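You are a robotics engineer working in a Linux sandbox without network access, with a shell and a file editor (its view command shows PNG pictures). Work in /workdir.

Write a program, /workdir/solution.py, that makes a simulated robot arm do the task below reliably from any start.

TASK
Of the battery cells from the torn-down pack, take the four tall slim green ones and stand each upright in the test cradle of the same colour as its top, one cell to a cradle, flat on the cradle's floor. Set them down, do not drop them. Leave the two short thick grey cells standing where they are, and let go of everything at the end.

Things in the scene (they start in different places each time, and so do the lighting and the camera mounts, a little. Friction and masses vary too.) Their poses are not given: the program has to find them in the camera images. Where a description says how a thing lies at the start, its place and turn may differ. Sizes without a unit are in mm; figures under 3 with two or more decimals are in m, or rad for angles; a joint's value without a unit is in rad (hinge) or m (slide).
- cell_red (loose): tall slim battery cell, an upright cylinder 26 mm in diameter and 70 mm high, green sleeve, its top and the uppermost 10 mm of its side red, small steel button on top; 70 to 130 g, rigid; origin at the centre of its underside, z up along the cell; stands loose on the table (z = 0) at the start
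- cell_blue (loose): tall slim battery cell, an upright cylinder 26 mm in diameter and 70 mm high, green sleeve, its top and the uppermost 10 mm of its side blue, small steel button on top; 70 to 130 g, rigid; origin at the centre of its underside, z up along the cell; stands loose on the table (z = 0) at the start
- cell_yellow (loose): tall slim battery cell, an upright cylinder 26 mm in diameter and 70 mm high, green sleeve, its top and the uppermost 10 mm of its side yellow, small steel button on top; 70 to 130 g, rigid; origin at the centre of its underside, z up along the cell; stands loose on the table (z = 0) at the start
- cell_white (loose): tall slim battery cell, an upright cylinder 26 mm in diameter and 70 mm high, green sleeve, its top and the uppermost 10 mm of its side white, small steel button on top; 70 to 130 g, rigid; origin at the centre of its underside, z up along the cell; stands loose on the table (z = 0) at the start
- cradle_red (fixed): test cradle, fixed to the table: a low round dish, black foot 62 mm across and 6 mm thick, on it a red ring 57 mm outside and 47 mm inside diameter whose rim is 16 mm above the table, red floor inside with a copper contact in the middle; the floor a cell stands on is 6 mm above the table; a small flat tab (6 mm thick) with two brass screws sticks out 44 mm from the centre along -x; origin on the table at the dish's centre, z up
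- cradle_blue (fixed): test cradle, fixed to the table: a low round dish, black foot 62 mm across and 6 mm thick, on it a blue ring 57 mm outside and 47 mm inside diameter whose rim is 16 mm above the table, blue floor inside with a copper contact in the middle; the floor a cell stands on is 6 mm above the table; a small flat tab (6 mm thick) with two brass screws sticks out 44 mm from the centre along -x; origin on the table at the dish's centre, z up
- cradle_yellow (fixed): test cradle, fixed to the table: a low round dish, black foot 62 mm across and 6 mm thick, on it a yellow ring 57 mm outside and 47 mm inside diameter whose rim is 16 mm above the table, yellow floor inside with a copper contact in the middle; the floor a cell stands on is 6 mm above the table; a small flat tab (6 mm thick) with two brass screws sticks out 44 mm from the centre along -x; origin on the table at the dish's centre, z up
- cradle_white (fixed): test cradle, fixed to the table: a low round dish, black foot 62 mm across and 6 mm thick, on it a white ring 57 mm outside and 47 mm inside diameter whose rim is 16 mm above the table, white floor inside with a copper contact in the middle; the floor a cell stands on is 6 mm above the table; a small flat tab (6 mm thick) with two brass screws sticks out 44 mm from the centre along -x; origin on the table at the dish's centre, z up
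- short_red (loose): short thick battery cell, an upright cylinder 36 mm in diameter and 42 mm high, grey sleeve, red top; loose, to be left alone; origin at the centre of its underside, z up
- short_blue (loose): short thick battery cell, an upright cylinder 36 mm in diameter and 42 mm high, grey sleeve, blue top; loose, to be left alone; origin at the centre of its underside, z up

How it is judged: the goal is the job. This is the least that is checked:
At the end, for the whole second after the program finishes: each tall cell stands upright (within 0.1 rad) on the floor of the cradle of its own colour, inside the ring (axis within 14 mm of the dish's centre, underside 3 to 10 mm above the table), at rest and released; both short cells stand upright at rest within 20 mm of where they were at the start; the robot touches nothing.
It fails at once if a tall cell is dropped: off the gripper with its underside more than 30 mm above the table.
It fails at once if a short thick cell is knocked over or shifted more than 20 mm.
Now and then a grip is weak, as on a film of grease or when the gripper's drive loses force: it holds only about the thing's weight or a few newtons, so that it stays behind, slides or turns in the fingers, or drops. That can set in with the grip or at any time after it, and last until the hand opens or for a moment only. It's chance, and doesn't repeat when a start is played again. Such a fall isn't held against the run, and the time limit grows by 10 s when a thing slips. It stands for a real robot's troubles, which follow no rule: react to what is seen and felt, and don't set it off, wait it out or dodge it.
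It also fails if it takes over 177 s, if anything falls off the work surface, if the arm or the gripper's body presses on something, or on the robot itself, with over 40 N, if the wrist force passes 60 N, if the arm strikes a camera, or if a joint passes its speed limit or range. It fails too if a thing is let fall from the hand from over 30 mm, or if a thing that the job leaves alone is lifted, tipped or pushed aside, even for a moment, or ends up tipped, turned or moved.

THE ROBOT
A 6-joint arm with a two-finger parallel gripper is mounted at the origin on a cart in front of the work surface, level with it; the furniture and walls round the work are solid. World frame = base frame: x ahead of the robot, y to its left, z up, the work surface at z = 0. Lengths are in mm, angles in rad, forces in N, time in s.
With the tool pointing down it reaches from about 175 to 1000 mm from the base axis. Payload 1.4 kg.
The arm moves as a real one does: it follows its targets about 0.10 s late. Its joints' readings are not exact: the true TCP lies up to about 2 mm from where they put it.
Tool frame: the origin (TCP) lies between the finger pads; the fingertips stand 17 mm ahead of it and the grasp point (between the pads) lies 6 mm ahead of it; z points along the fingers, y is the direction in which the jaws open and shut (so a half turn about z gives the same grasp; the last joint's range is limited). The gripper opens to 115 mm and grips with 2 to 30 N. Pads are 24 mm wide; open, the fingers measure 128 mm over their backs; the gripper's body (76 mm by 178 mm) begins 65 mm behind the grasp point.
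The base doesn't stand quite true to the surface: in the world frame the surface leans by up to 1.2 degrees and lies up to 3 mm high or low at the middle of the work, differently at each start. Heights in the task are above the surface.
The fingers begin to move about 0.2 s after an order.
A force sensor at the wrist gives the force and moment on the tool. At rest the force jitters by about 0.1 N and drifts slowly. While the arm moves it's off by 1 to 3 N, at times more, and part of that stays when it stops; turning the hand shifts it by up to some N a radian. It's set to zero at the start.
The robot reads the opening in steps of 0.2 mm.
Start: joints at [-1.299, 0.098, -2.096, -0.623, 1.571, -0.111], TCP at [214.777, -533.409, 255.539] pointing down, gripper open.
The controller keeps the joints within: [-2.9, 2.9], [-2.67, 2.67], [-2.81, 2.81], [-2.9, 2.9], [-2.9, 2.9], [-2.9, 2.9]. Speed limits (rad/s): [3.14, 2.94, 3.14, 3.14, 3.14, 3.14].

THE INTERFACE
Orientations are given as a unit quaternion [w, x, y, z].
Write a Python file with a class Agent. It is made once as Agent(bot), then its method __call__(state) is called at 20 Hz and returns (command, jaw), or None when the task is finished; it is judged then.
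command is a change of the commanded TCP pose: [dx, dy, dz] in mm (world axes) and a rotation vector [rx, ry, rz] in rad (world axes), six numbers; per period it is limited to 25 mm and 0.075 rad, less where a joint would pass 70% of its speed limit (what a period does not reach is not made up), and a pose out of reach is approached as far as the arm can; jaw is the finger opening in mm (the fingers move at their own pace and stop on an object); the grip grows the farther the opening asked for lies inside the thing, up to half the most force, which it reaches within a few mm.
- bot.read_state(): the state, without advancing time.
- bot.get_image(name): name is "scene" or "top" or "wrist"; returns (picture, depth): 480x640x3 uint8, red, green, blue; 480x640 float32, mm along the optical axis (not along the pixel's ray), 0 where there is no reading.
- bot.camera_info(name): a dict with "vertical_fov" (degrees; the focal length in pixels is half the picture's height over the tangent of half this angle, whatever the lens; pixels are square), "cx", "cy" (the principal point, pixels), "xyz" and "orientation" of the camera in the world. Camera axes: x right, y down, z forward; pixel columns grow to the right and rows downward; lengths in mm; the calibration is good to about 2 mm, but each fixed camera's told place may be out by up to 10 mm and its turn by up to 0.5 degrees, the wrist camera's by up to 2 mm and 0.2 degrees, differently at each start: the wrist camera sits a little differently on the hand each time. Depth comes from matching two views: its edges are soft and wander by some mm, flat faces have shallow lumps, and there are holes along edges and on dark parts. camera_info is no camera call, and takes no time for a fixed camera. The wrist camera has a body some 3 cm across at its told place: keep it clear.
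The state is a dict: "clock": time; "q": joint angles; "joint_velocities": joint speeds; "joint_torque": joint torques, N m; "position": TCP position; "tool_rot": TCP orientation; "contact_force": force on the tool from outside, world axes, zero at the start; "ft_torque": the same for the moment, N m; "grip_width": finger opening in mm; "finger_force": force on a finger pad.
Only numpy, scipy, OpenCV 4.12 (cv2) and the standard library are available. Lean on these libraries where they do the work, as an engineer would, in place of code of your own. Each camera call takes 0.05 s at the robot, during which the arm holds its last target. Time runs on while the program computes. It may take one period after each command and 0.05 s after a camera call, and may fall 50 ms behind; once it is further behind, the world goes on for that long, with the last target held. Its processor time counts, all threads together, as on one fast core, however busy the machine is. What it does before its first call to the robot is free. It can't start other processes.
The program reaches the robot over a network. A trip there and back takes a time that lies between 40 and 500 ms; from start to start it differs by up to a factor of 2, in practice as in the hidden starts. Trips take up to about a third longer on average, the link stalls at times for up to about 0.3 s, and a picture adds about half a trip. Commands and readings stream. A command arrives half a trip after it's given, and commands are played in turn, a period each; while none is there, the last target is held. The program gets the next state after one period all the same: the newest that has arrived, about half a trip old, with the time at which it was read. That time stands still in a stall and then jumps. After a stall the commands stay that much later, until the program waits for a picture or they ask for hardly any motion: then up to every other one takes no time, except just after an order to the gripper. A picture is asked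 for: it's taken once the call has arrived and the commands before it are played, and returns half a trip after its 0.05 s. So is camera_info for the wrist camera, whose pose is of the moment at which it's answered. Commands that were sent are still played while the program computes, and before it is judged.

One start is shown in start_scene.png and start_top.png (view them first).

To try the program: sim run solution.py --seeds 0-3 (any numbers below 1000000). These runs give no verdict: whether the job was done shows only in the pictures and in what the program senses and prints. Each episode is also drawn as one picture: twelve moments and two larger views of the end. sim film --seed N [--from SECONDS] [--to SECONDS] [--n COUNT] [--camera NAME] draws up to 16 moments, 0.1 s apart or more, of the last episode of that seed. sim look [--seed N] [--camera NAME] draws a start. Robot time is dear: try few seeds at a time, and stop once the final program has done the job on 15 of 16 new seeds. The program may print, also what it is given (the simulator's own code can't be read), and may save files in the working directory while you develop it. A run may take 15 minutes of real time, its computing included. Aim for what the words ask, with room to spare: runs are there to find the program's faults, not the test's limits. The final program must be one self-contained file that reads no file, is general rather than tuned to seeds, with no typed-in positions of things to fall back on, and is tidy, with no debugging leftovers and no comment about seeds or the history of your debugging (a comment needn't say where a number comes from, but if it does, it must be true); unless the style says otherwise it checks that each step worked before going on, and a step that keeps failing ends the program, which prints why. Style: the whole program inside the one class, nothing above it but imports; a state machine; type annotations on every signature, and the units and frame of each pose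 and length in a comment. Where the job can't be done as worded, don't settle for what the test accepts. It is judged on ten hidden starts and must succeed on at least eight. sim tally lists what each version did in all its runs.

View /workdir/start_scene.png

View /workdir/start_top.png

```bash
cd /workdir; ls -la; sim --help; sim run --help; sim look --help; sim film --help; nproc; python3 -V
```

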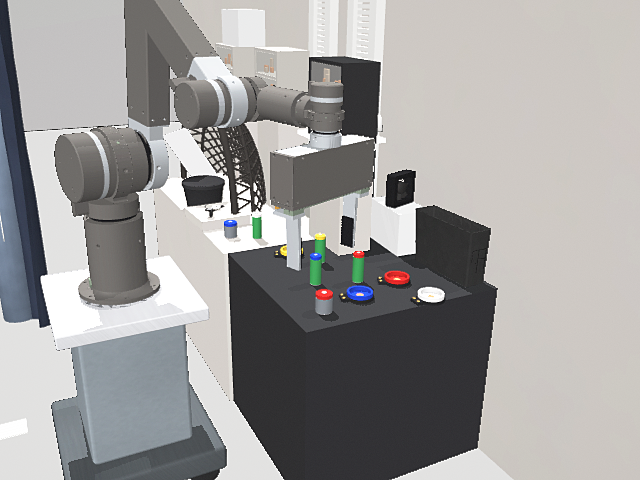

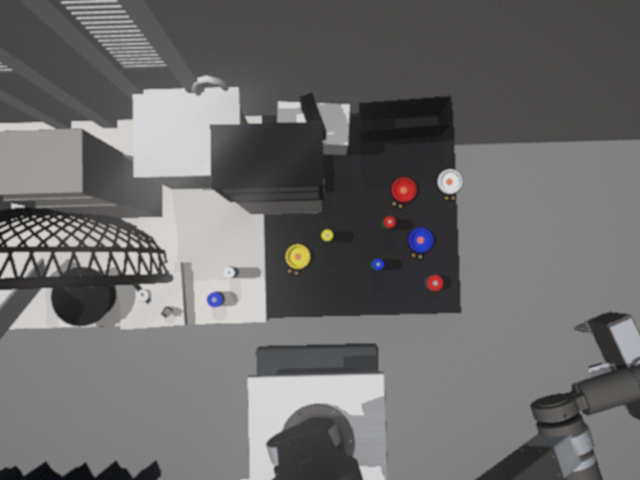

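```text
total 784
drwxr-xr-x  3 agent agent   4096 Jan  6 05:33 .
drwxr-xr-x 23 root  root    4096 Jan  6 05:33 ..
drwxr-xr-x  2 agent agent   4096 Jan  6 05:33 pics
-rw-r--r--  1 agent agent 373395 Jan  1  1970 start_scene.png
-rw-r--r--  1 agent agent 410915 Jan  1  1970 start_top.png
usage: sim [-h] {run,look,film,tally} ...

positional arguments:
  {run,look,film,tally}

options:
  -h, --help            show this help message and exit
usage: sim run [-h] [--seeds SEEDS] [--film] program

positional arguments:
  program

options:
  -h, --help     show this help message and exit
  --seeds SEEDS
  --film
usage: sim look [-h] [--seed SEED] [--camera CAMERA]

options:
  -h, --help       show this help message and exit
  --seed SEED
  --camera CAMERA
usage: sim film [-h] [--seed SEED] [--from START] [--to STOP] [--n N]
                [--camera CAMERA]

options:
  -h, --help       show this help message and exit
  --seed SEED
  --from START
  --to STOP
  --n N
  --camera CAMERA
4
Python 3.13.15
```

```bash
cd /workdir; mkdir -p dev; cat > dev/cap.py <<'E'
import numpy as np, pickle, time, os
class Agent:
    def __init__(s,bot):
        s.bot=bot
    def __call__(s,st):
        d={'st':st}
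        print(st)
        for n in ('top','scene','wrist'):
            d[n]=s.bot.get_image(n); d[n+'_i']=s.bot.camera_info(n); print(n,d[n+'_i'],s.bot.read_state()['clock'])
        k=len([f for f in os.listdir('/workdir/dev') if f.startswith('cap_')])
        pickle.dump(d,open(f'/workdir/dev/cap_{k}.pkl','wb'))
        return None
E
sim run dev/cap.py --seeds 0-5; ls dev pics
```

```text
seed 0: ran (2.88 s)
  peaks (forces smoothed over 0.04 s; joint_speed as a share of its limit): {'wrist_N': 0.03, 'joint_speed': 0.0}
  printed:
    {'clock': 0.0, 'q': array([-1.29942047,  0.09855898, -2.09711724, -0.62241273,  1.57080078,
           -0.11146283]), 'joint_velocities': array([ 0.00044258, -0.00030931, -0.0010969 , -0.00123346, -0.00117451,
           -0.00050984]), 'joint_torque': array([-1.02161336e-01, -1.72783934e+01,  1.41898696e+01, -2.29744845e+00,
           -4.19453869e-03,  5.51238809e-03]), 'position': array([ 214.56381775, -532.68691751,  254.33196939]), 'tool_rot': array([-8.01511075e-04,  8.28719814e-01, -5.59662351e-01, -9.37712812e-04]), 'contact_force': array([0., 0., 0.]), 'ft_torque': array([-7.13131100e-05, -1.00339824e-03,  6.06966030e-04]), 'finger_force': 0.0, 'grip_width': 115.166}
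    top {'vertical_fov': 45.177440823102174, 'cx': 315.0692614076865, 'cy': 240.79440832726638, 'xyz': array([ 394.01821057,  -21.56657675, 1352.0465724 ]), 'orientation': array([ 0.02907489, -0.70645014,  0.70681825, -0.02215432])} 0.2667
    scene {'vertical_fov': 41.55643025855406, 'cx': 321.3892991530452, 'cy': 241.40405555395938, 'xyz': array([ -167.90614113, -1325.24400879,   568.9221025 ]), 'orientation': array([-0.56066584,  0.79423408, -0.20201986,  0.11846528])} 0.7583
    wrist {'vertical_fov': 48.87360909453179, 'cx': 323.72881062519116, 'cy': 239.07753563618232, 'xyz': array([ 246.47254659, -592.96466817,  386.4048011 ]), 'orientation': array([-0.02464473, -0.1885175 ,  0.97353   ,  0.12685869])} 1.4583
seed 1: ran (2.33 s)
  peaks (forces smoothed over 0.04 s; joint_speed as a share of its limit): {'wrist_N': 0.02, 'joint_speed': 0.0}
  printed:
    {'clock': 0.0, 'q': array([-1.29940309,  0.09793017, -2.09715377, -0.62243751,  1.57080194,
           -0.11138555]), 'joint_velocities': array([-8.26995386e-05,  1.43682968e-04, -3.99821820e-04, -2.51680682e-03,
            8.24089644e-04,  1.03522433e-03]), 'joint_torque': array([ 2.83422905e-01, -2.09095183e+01,  1.41359170e+01, -2.29240406e+00,
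            2.49827106e-02,  1.31650430e-02]), 'position': array([ 214.57393161, -532.68540449,  254.67570547]), 'tool_rot': array([-6.01880358e-04,  8.28703329e-01, -5.59687357e-01, -7.02472284e-04]), 'contact_force': array([0., 0., 0.]), 'ft_torque': array([0.01162996, 0.00775286, 0.0043823 ]), 'finger_force': 0.0, 'grip_width': 115.166}
    top {'vertical_fov': 45.177440823102174, 'cx': 315.0692614076865, 'cy': 240.79440832726638, 'xyz': array([ 410.60408993,  -14.22719787, 1342.71234884]), 'orientation': array([ 0.00964861, -0.70025859,  0.71370552, -0.01300957])} 0.2083
    scene {'vertical_fov': 41.55643025855406, 'cx': 321.3892991530452, 'cy': 241.40405555395938, 'xyz': array([ -140.5132087 , -1298.63890927,   590.87232092]), 'orientation': array([-0.5508357 ,  0.80164059, -0.19629545,  0.1241793 ])} 0.475
    wrist {'vertical_fov': 48.87360909453179, 'cx': 323.72881062519116, 'cy': 239.07753563618232, 'xyz': array([ 246.44703321, -592.89930766,  386.82526163]), 'orientation': array([-0.02462128, -0.1885147 ,  0.97357331,  0.12653461])} 0.95
seed 2: ran (2.58 s)
  peaks (forces smoothed over 0.04 s; joint_speed as a share of its limit): {'wrist_N': 0.03, 'joint_speed': 0.0}
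  printed:
    {'clock': 0.0, 'q': array([-1.29934927,  0.09793178, -2.0971424 , -0.62242692,  1.57077875,
           -0.11136203]), 'joint_velocities': array([-0.0002354 , -0.00036149,  0.00110652,  0.00021269,  0.00088164,
           -0.0005169 ]), 'joint_torque': array([-1.91151975e-01, -2.06789926e+01,  1.42111215e+01, -2.30080053e+00,
           -5.96652516e-03, -1.00711238e-02]), 'position': array([ 214.59906815, -532.67802007,  254.67901402]), 'tool_rot': array([-5.93294987e-04,  8.28711814e-01, -5.59674792e-01, -7.10329286e-04]), 'contact_force': array([0., 0., 0.]), 'ft_torque': array([-0.00017853,  0.00168958,  0.0012741 ]), 'finger_force': 0.0, 'grip_width': 115.166}
    top {'vertical_fov': 45.177440823102174, 'cx': 315.0692614076865, 'cy': 240.79440832726638, 'xyz': array([ 373.32189123,  -44.20578206, 1373.81543123]), 'orientation': array([ 0.03330629, -0.69562871,  0.71735043, -0.01999363])} 0.2417
    scene {'vertical_fov': 41.55643025855406, 'cx': 321.3892991530452, 'cy': 241.40405555395938, 'xyz': array([ -176.07755658, -1323.88064055,   564.21811655]), 'orientation': array([-0.55713459,  0.79813688, -0.18794903,  0.13135343])} 0.6083
    wrist {'vertical_fov': 48.87360909453179, 'cx': 323.72881062519116, 'cy': 239.07753563618232, 'xyz': array([ 246.45510496, -592.8923613 ,  386.82634635]), 'orientation': array([-0.0246176 , -0.18852235,  0.97357242,  0.1265308 ])} 1.1833
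seed 3: ran (2.42 s)
  peaks (forces smoothed over 0.04 s; joint_speed as a share of its limit): {'wrist_N': 0.02, 'joint_speed': 0.0}
  printed:
    {'clock': 0.0, 'q': array([-1.29937261,  0.09859201, -2.09715926, -0.62242077,  1.57085544,
           -0.11140096]), 'joint_velocities': array([-8.45764636e-04,  2.81260866e-04, -1.67238191e-05,  5.14431265e-04,
           -1.07674261e-04, -2.48837535e-04]), 'joint_torque': array([-3.62312222e-01, -1.76110235e+01,  1.40872795e+01, -2.27377270e+00,
           -9.20146101e-03, -2.15062937e-03]), 'position': array([ 214.59466966, -532.65616457,  254.29228542]), 'tool_rot': array([-0.00084399,  0.82871584, -0.55966816, -0.00094555]), 'contact_force': array([0., 0., 0.]), 'ft_torque': array([-0.00915562,  0.00143402,  0.00697956]), 'finger_force': 0.0, 'grip_width': 115.166}
    top {'vertical_fov': 45.177440823102174, 'cx': 315.0692614076865, 'cy': 240.79440832726638, 'xyz': array([ 365.80564875,  -33.1818027 , 1364.64027577]), 'orientation': array([ 0.02918161, -0.70214717,  0.7110082 , -0.02459942])} 0.2167
    scene {'vertical_fov': 41.55643025855406, 'cx': 321.3892991530452, 'cy': 241.40405555395938, 'xyz': array([ -174.66554158, -1306.65662331,   567.05520061]), 'orientation': array([-0.55449063,  0.80229158, -0.16900763,  0.14249489])} 0.5333
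    wrist {'vertical_fov': 48.87360909453179, 'cx': 323.72881062519116, 'cy': 239.07753563618232, 'xyz': array([ 246.47854677, -592.96632812,  386.40490097]), 'orientation': array([-0.0246418 , -0.18852147,  0.97352934,  0.12685844])} 1.0167
seed 4: ran (3.04 s)
  peaks (forces smoothed over 0.04 s; joint_speed as a share of its limit): {'wrist_N': 0.02, 'joint_speed': 0.0}
  printed:
    {'clock': 0.0, 'q': array([-1.29939486,  0.09859841, -2.09713869, -0.62241066,  1.57080971,
           -0.11140309]), 'joint_velocities': array([-1.32389325e-04,  2.24129158e-04, -4.06487585e-04, -6.81243221e-04,
           -5.49473771e-04,  5.77387454e-05]), 'joint_torque': array([ 2.32486113e-01, -1.76174051e+01,  1.40854371e+01, -2.28475847e+00,
           -4.46911176e-03, -7.42252643e-03]), 'position': array([ 214.57617162, -532.6703009 ,  254.29778937]), 'tool_rot': array([-8.25280730e-04,  8.28710227e-01, -5.59676478e-01, -9.58819216e-04]), 'contact_force': array([0., 0., 0.]), 'ft_torque': array([ 0.00162414, -0.00303767,  0.01421482]), 'finger_force': 0.0, 'grip_width': 115.166}
    top {'vertical_fov': 45.177440823102174, 'cx': 315.0692614076865, 'cy': 240.79440832726638, 'xyz': array([ 407.10724935,  -13.3500595 , 1340.28264326]), 'orientation': array([ 0.01865615, -0.69421494,  0.71904937, -0.02618319])} 0.3333
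    scene {'vertical_fov': 41.55643025855406, 'cx': 321.3892991530452, 'cy': 241.40405555395938, 'xyz': array([ -149.92477614, -1291.57019888,   619.38611833]), 'orientation': array([-0.53993918,  0.80972382, -0.19321979,  0.12441514])} 0.8167
    wrist {'vertical_fov': 48.87360909453179, 'cx': 323.72881062519116, 'cy': 239.07753563618232, 'xyz': array([ 246.4690689 , -592.97239143,  386.40758826]), 'orientation': array([-0.02464622, -0.18851223,  0.97353182,  0.12685226])} 1.6
seed 5: ran (2.63 s)
  peaks (forces smoothed over 0.04 s; joint_speed as a share of its limit): {'wrist_N': 0.03, 'joint_speed': 0.0}
  printed:
    {'clock': 0.0, 'q': array([-1.29937603,  0.09790334, -2.09571853, -0.62247113,  1.57082098,
           -0.11143932]), 'joint_velocities': array([ 9.39472779e-05,  1.09401838e-03, -6.64087218e-04, -7.69110061e-05,
            2.89093231e-04, -8.10216235e-04]), 'joint_torque': array([-1.66616578e-01, -2.06147769e+01,  1.53634695e+01, -2.29410030e+00,
           -2.00750016e-02,  6.40625996e-03]), 'position': array([ 214.76863582, -533.3136232 ,  255.45530159]), 'tool_rot': array([-1.24278420e-04,  8.28726289e-01, -5.59654095e-01, -1.26925320e-04]), 'contact_force': array([0., 0., 0.]), 'ft_torque': array([-0.01368021, -0.00481148, -0.00116711]), 'finger_force': 0.0, 'grip_width': 115.166}
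    top {'vertical_fov': 45.177440823102174, 'cx': 315.0692614076865, 'cy': 240.79440832726638, 'xyz': array([ 367.57422103,  -42.1069172 , 1366.68296344]), 'orientation': array([ 0.03366779, -0.69827619,  0.71463891, -0.02383442])} 0.2417
    scene {'vertical_fov': 41.55643025855406, 'cx': 321.3892991530452, 'cy': 241.40405555395938, 'xyz': array([ -159.0881038 , -1298.41484204,   557.61400695]), 'orientation': array([-0.56347803,  0.79150982, -0.19926688,  0.12766135])} 0.6333
    wrist {'vertical_fov': 48.87360909453179, 'cx': 323.72881062519116, 'cy': 239.07753563618232, 'xyz': array([ 246.57982655, -593.34534903,  387.70695163]), 'orientation': array([-0.02455963, -0.18852932,  0.97366718,  0.12580037])} 1.2167
6 run
dev:
cap.py
cap_0.pkl
cap_1.pkl
cap_2.pkl
cap_3.pkl
cap_4.pkl
cap_5.pkl

pics:
```

```bash
cd /workdir; cat > dev/view.py <<'E'
import pickle,numpy as np,cv2
from scipy.spatial.transform import Rotation as R
def cloud(dep,i):
    f=240/np.tan(np.radians(i['vertical_fov'])/2)
    v,u=np.mgrid[:480,:640]
    P=np.dstack([(u-i['cx'])/f*dep,(v-i['cy'])/f*dep,dep])
    return P@R.from_quat(i['orientation'],scalar_first=True).as_matrix().T+i['xyz']
if __name__=='__main__':
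  rows=[];sc=[]
  for k in range(6):
    d=pickle.load(open(f'dev/cap_{k}.pkl','rb'))
    im,dep=d['top'];P=cloud(dep,d['top_i'])
    h=cv2.applyColorMap(np.clip((P[...,2]+20)*2,0,255).astype('u1'),cv2.COLORMAP_JET);h[dep==0]=0
    r=np.hstack([im[80:350,130:500,::-1],h[80:350,130:500]])
    rows.append(cv2.resize(r,None,fx=2,fy=2,interpolation=cv2.INTER_NEAREST)); sc.append(d['scene'][0][...,::-1])
  cv2.imwrite('dev/a.png',np.vstack(rows[:3]));cv2.imwrite('dev/b.png',np.vstack(rows[3:]))
  cv2.imwrite('dev/c.png',np.vstack([np.hstack(sc[:3]),np.hstack(sc[3:])]))
E
python3 dev/view.py
```

View /workdir/dev/a.png

View /workdir/dev/b.png

View /workdir/dev/c.png

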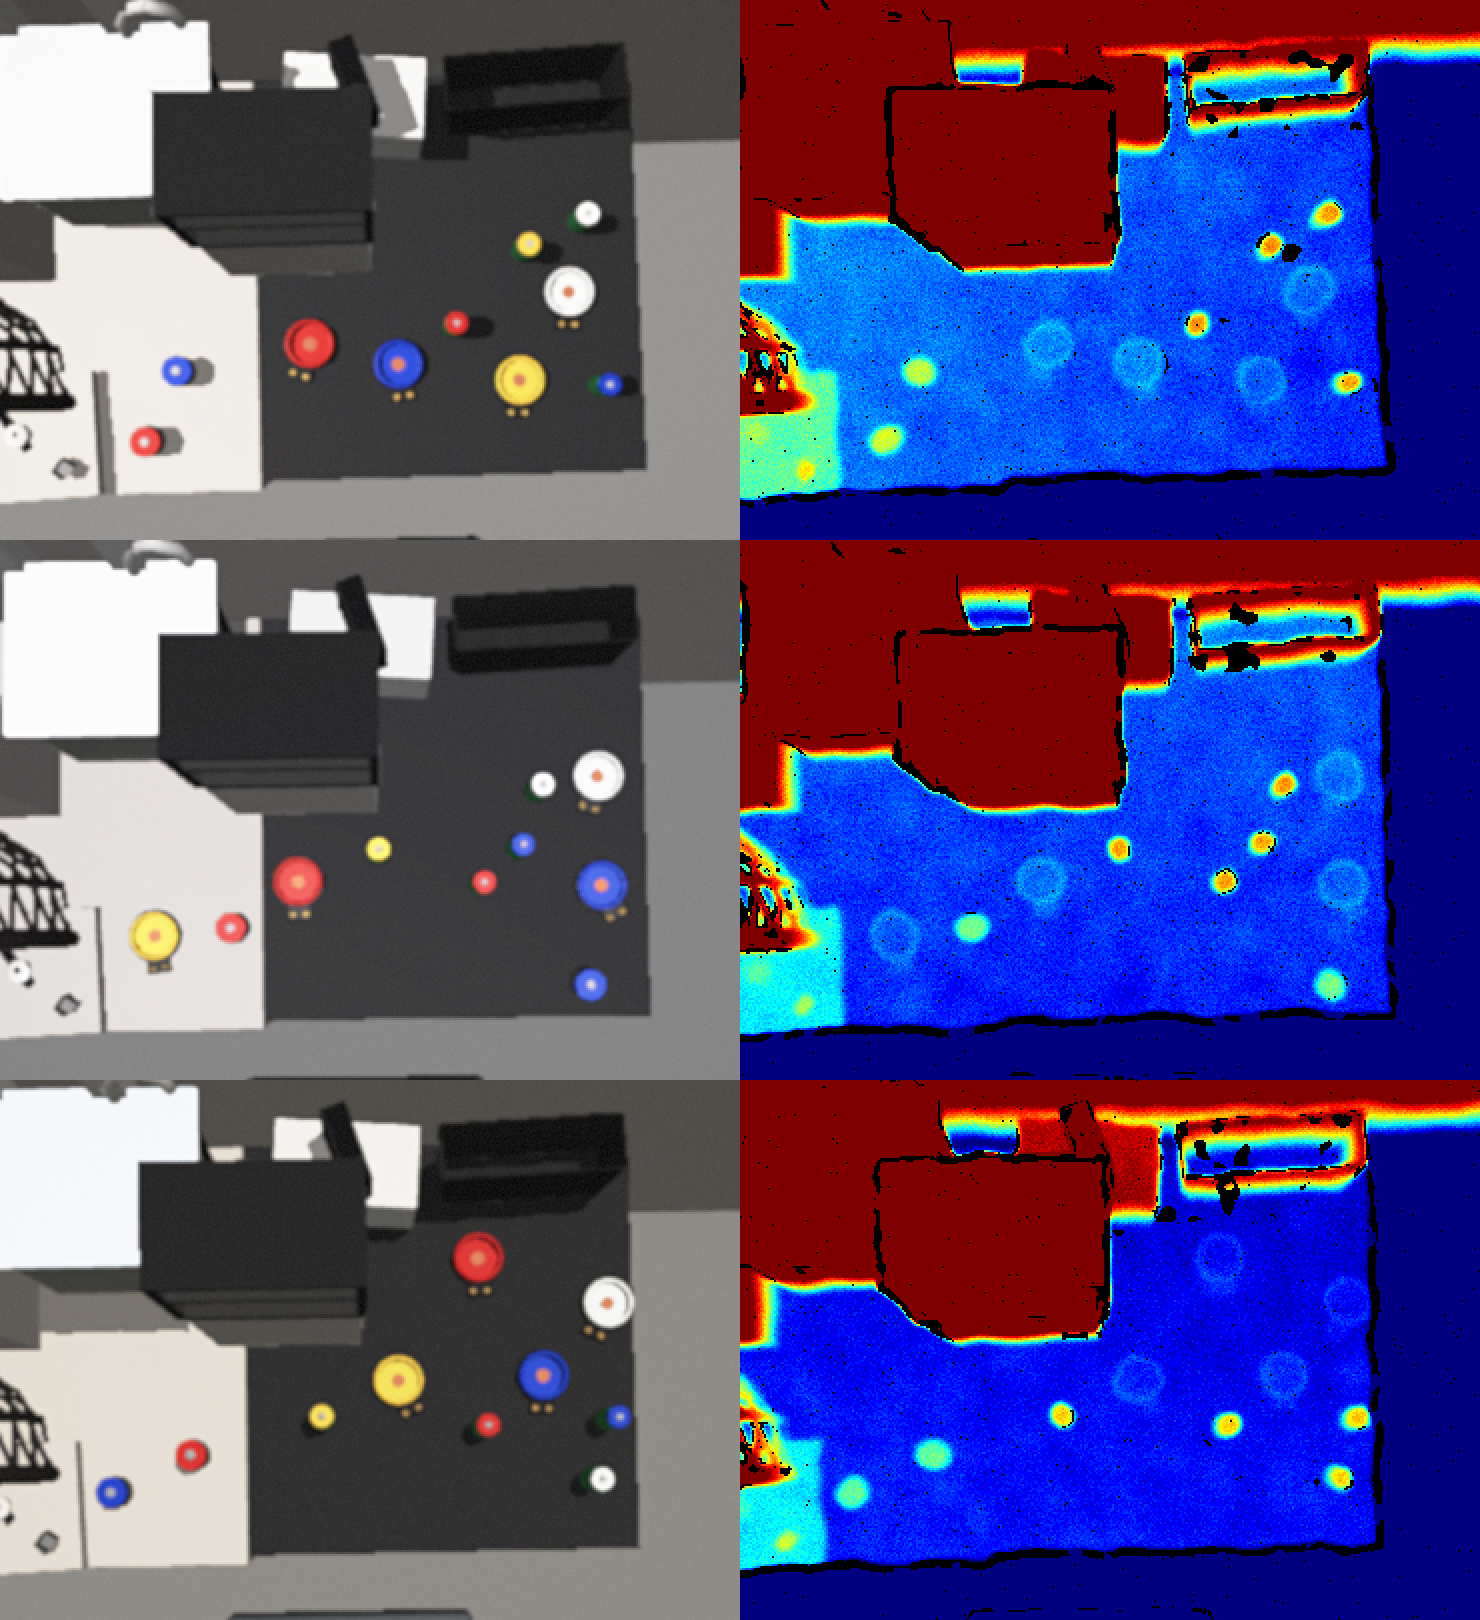

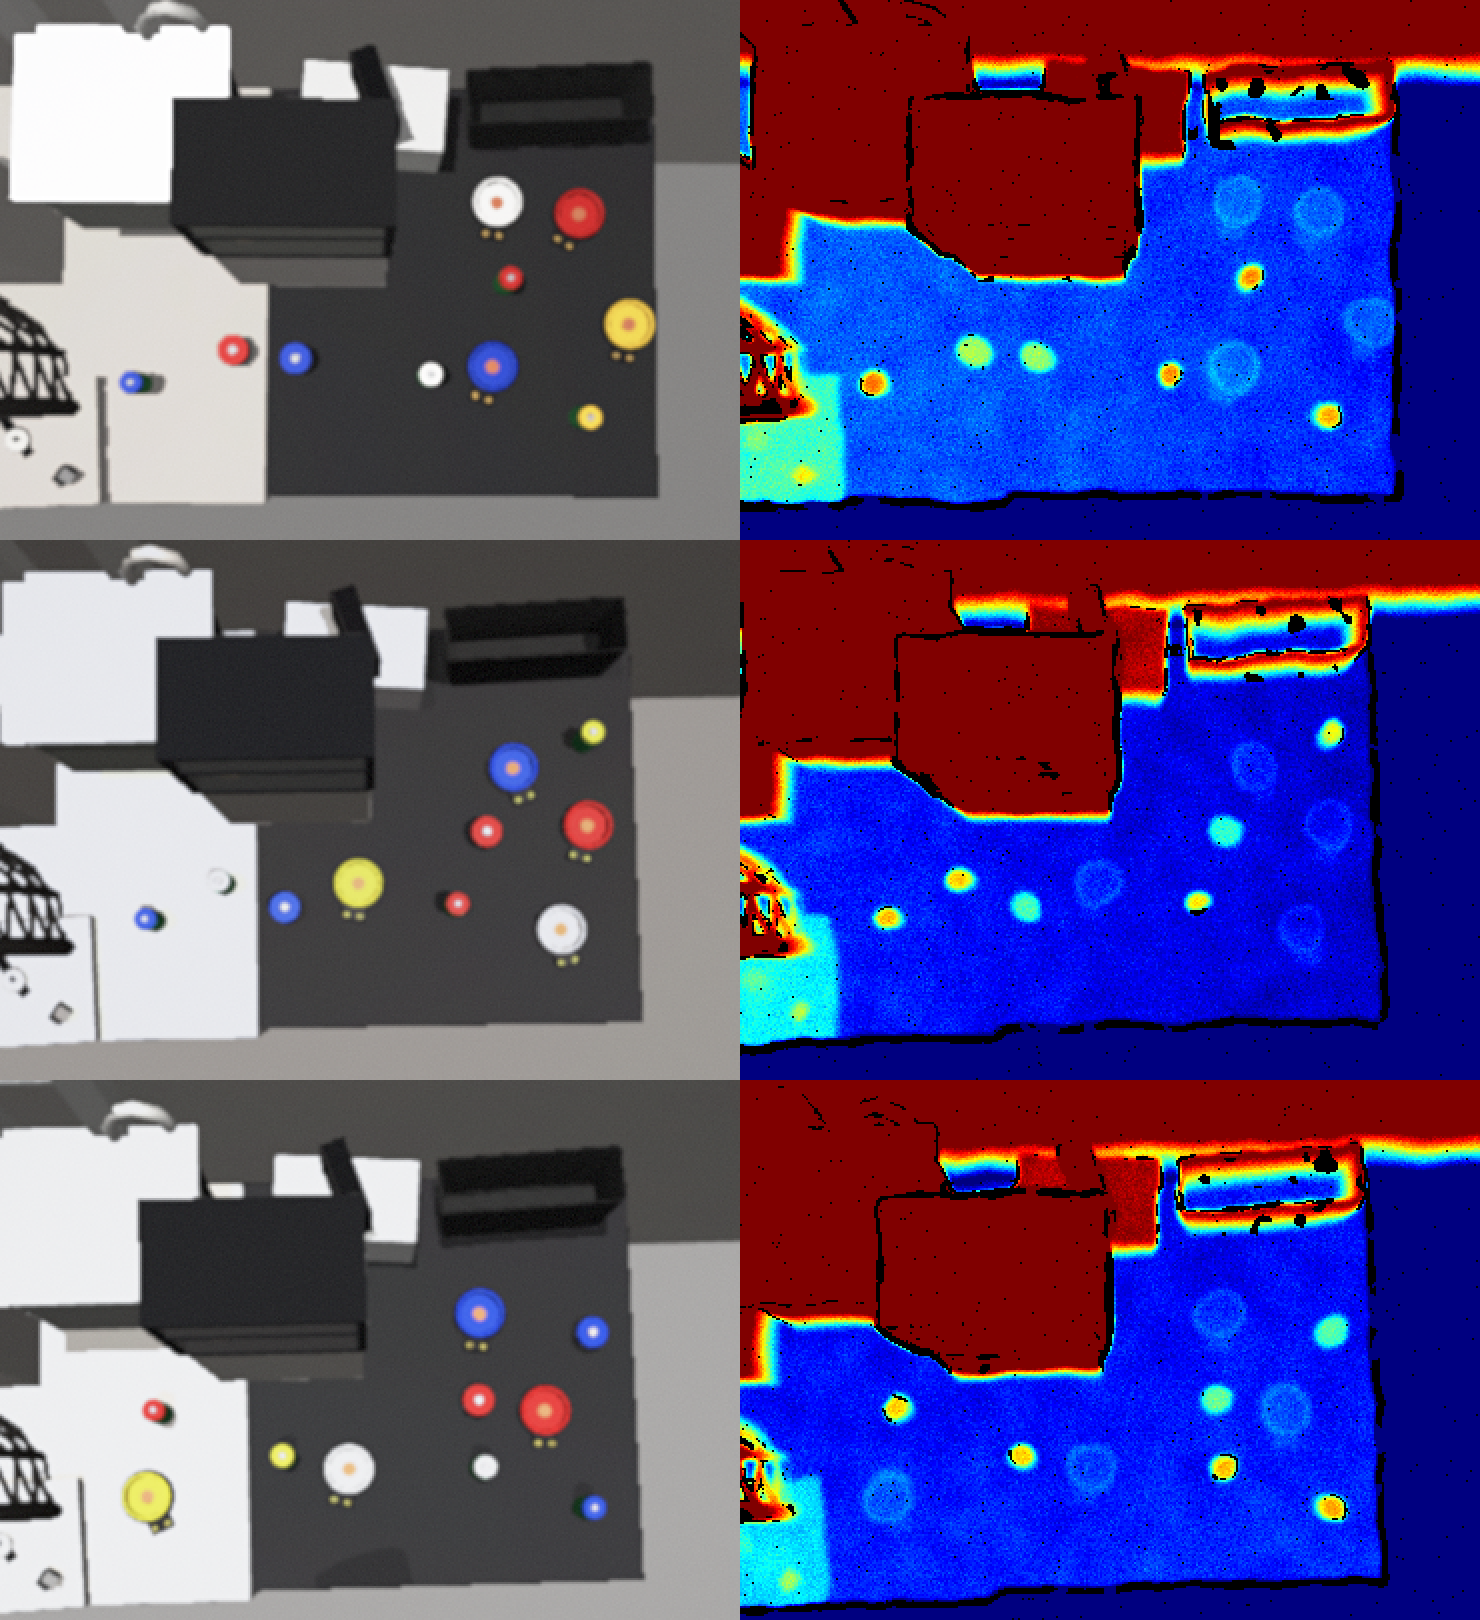

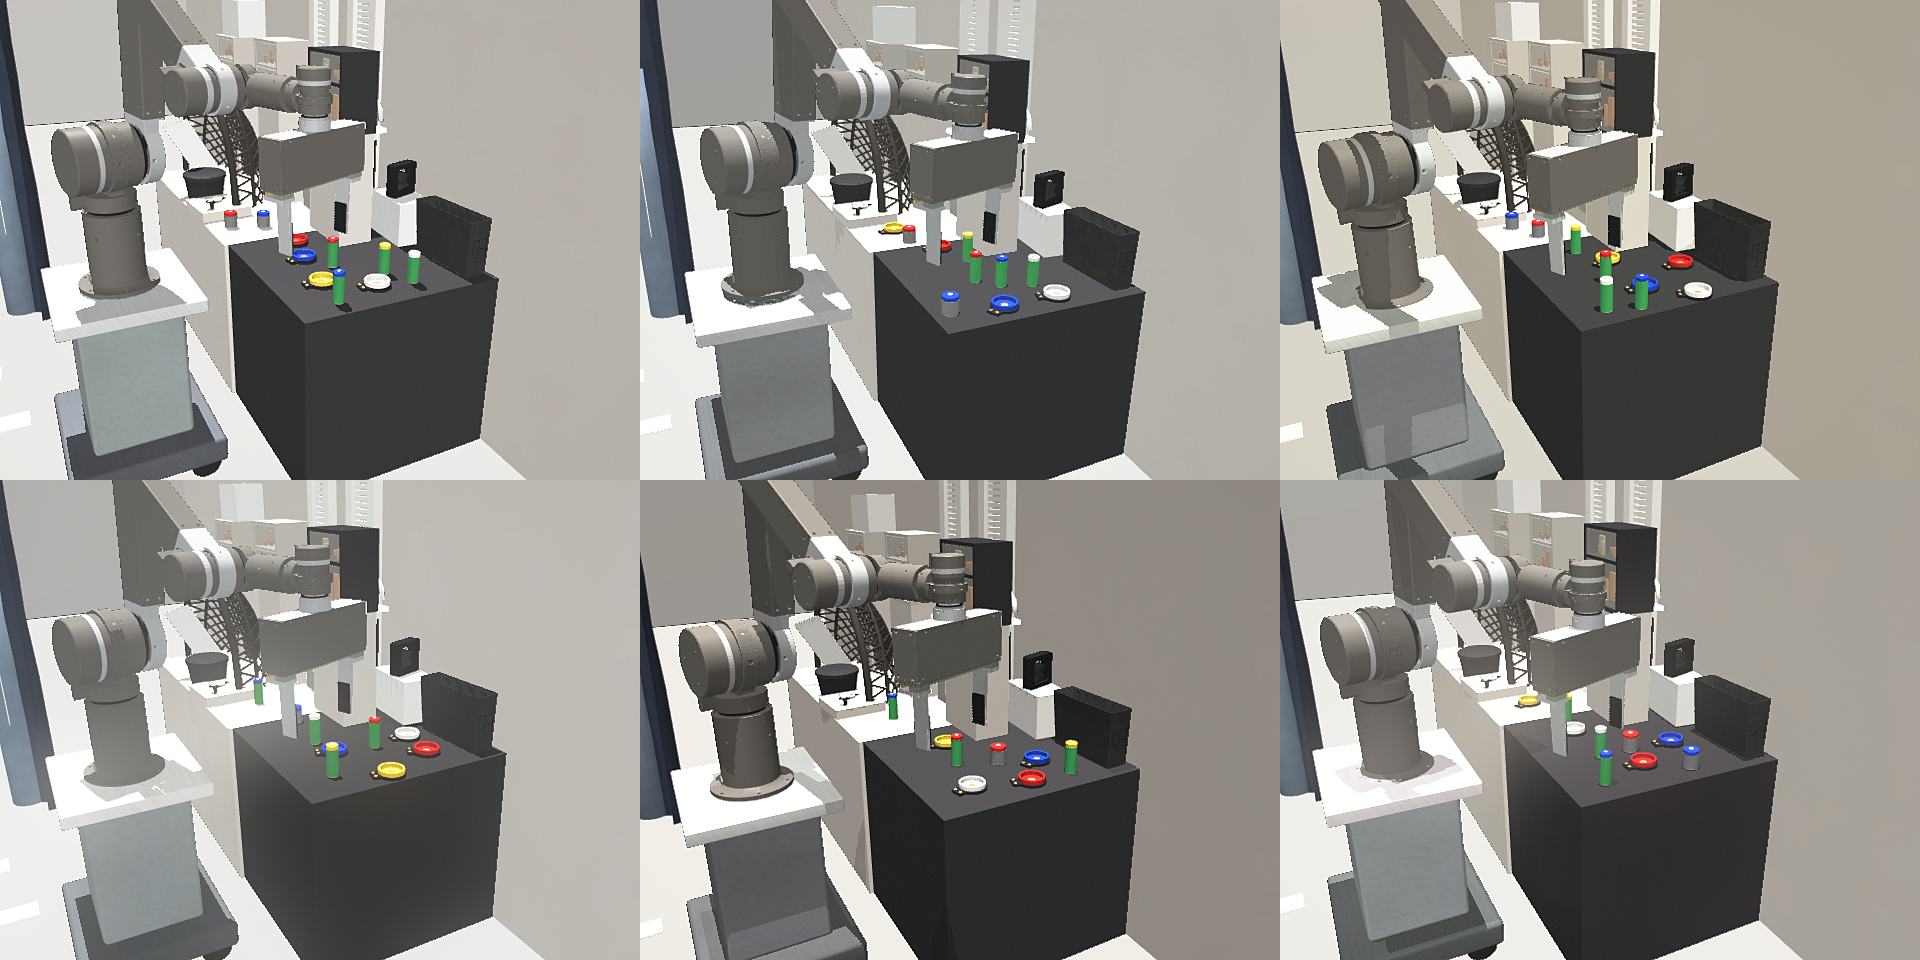

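```bash
cd /workdir; cat > dev/map.py <<'E'
import sys;sys.path.insert(0,'dev')
from view import *
import importlib
print([ (m,importlib.util.find_spec(m) is not None) for m in ('matplotlib','skimage')])
out=[]
for cams in (('top',),('scene',)):
  H=np.full((450,550),-100.)
  for k in range(6):
    d=pickle.load(open(f'dev/cap_{k}.pkl','rb'))
    for c in cams:
      im,dep=d[c];P=cloud(dep,d[c+'_i'])[dep>0]
      i=((900-P[:,0])/2).astype(int);j=((500-P[:,1])/2).astype(int)
      ok=(i>=0)&(i<450)&(j>=0)&(j<550)&(P[:,2]<700)
      np.maximum.at(H,(i[ok],j[ok]),P[ok,2])
  h=cv2.applyColorMap(np.clip((H+20)/2,0,255).astype('u1'),cv2.COLORMAP_JET);h[H<-50]=0
  h=cv2.resize(h,None,fx=1.7,fy=1.7,interpolation=0)
  for x in range(0,901,100):
    y=int((900-x)/2*1.7);cv2.line(h,(0,y),(2000,y),(200,200,200));cv2.putText(h,str(x),(0,y-2),0,.5,(255,255,255))
  for x in range(-500,501,100):
    y=int((500-x)/2*1.7);cv2.line(h,(y,0),(y,2000),(200,200,200));cv2.putText(h,str(x),(y,750),0,.5,(255,255,255))
  out.append(h)
  if cams==('top',):
    np.set_printoptions(linewidth=250)
    print('    ',np.arange(500,-400,-40))
    for i in range(50,330,10): print(900-2*i,H[i:i+10,:460].reshape(10,-1,20).max((0,2)).astype(int))
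cv2.imwrite('dev/a.png',np.hstack(out))
d=pickle.load(open('dev/cap_0.pkl','rb'))
cv2.imwrite('dev/b.png',np.hstack([d['wrist'][0][...,::-1],cv2.applyColorMap(np.clip(d['wrist'][1]/2,0,255).astype('u1'),2)]))
st=d['st'];Rt=R.from_quat(st['tool_rot'],scalar_first=True);i=d['wrist_i']
print(Rt.as_matrix().round(3));print(Rt.inv().apply(i['xyz']-st['position']));print((Rt.inv()*R.from_quat(i['orientation'],scalar_first=True)).as_matrix().round(3))
E
python3 dev/map.py
```

View /workdir/dev/a.png

View /workdir/dev/b.png

```text
[('matplotlib', False), ('skimage', False)]
     [ 500  460  420  380  340  300  260  220  180  140  100   60   20  -20  -60 -100 -140 -180 -220 -260 -300 -340 -380]
800 [448 579 609 606 325 333 333 597 597 594 586 584 583 583 583 582 583 584 583 583 582 584 584]
780 [466 563 611 637 647 643 640 639 600 601 598 598 595 594 591 590 586 585 585 582 583 583 586]
760 [512 530 168 663 665 641 663 662 335 277 123 148 207 193 123 129 131 129 130 132 131  50  62]
740 [ 490  512  150  651  654  270  638  650  327  269  165  160  207  202  125  111   59   56   60  103  123   52 -100]
720 [ 155  207  136  247  271  270  268  268  268  266  238  206  223  230  124  118  120  126  117  123  124    8 -100]
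700 [ 313  271  266  247  271  272  270  284  306  307  303  256  300  288  122  120  120  120  122  119  115    8 -100]
680 [ 368  380  323  247  273  273  271  292  351  360  366  324  357  373  120   18   15   13   15   14   11   11 -100]
660 [ 441  450  448  446  271  270  270  295  443  442  436  442  431  440  103   18   18   16   14   21   14   10 -100]
640 [ 488  489  488  487  481  268  269  346  470  484  482  481  481  479   14   19   16   15   18   62   21    8 -100]
620 [ 488  488  488  489  484  268  270  306  472  483  483  482  482  480   12   19   20   14   18   63   12   10 -100]
600 [ 490  489  489  488  485  268  268  290  468  484  484  483  481  480   11   14   13   14   55   80   23    6 -100]
580 [ 489  489  489  487  474   19  111  305  469  486  484  481  481  480   14   12   16   75   62   72   24    7 -100]
560 [ 487  489  489  487  476   20   20  291  468  483  482  481  482  481   14   12   76   81   78   41   24    9 -100]
540 [ 487  487  487  487  477   20   17  134  467  482  481  481  480  479   13   12   80   30   22   20   20    7 -100]
520 [ 473  477  475  473  453   19   38   64   15  474  474  472  475   15   12   23   40   28   18   17   17    4 -100]
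500 [ 248  217  158  100   18   17   58   72   18   15   13   17   16   75   12   42   47   78   20   18   15    6 -100]
480 [ 290  254  224  166   22   21   17   49   67   59   47   23   15   76   13   78   48   74   14   19   17    7 -100]
460 [ 301  272  230  176   53   22   15   29   69   62   63   72   14   23   62   72   75   15   15   37   36    6 -100]
440 [ 282  265  233  176   86   76   79   55   32   17   71   69   12   22   78   65   76   18   12   70   67    5 -100]
420 [ 326  302  260  218  122   77   80   57   44   44   40   18   16   25   66   49   73   17   15   74   53    7 -100]
400 [ 336  310  277  232  156   35   18   46   47   47   14   13   14   19   26   11   44   19   74   78   45    2 -100]
380 [ 323  295  268  224  153   46   43   16   26   28   15   14   13   12   14   11   12   14   71   75   10    3 -100]
360 [ 103  103   53   49   51   46   61   15   16   14   16   14   14   15   14   13   11   11   58   74   13    1 -100]
340 [ 105  101   48   53   63   33   55   14   14   14   17   14   14   16   10   12   11    9   21   47   12    4 -100]
320 [ 103   90   46   58   66   37   20   14   16   17   15   16   12   13   11   11   10   11   17   47    9    4 -100]
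300 [  96   46   46   53   50   36   16   13   15   14    8   11    7    8   14    8    7    6    7    6    8    3 -100]
280 [   5   31   31   33   32    5    4    4    5    5  -29  -22  -14  -17  -26  -26  -23  -16   -7  -12   -3 -100 -100]
260 [-100 -100 -100 -100 -100 -100 -100 -100 -100 -100 -100 -100 -100 -100 -100 -100 -100 -100 -100 -100 -100 -100 -100]
[[ 0.374 -0.928 -0.001]
 [-0.928 -0.374  0.002]
 [-0.002 -0.    -1.   ]]
[  67.51162834   -7.08342635 -132.27054291]
[[-0.    -0.967 -0.254]
 [ 1.    -0.     0.   ]
 [-0.    -0.254  0.967]]
```

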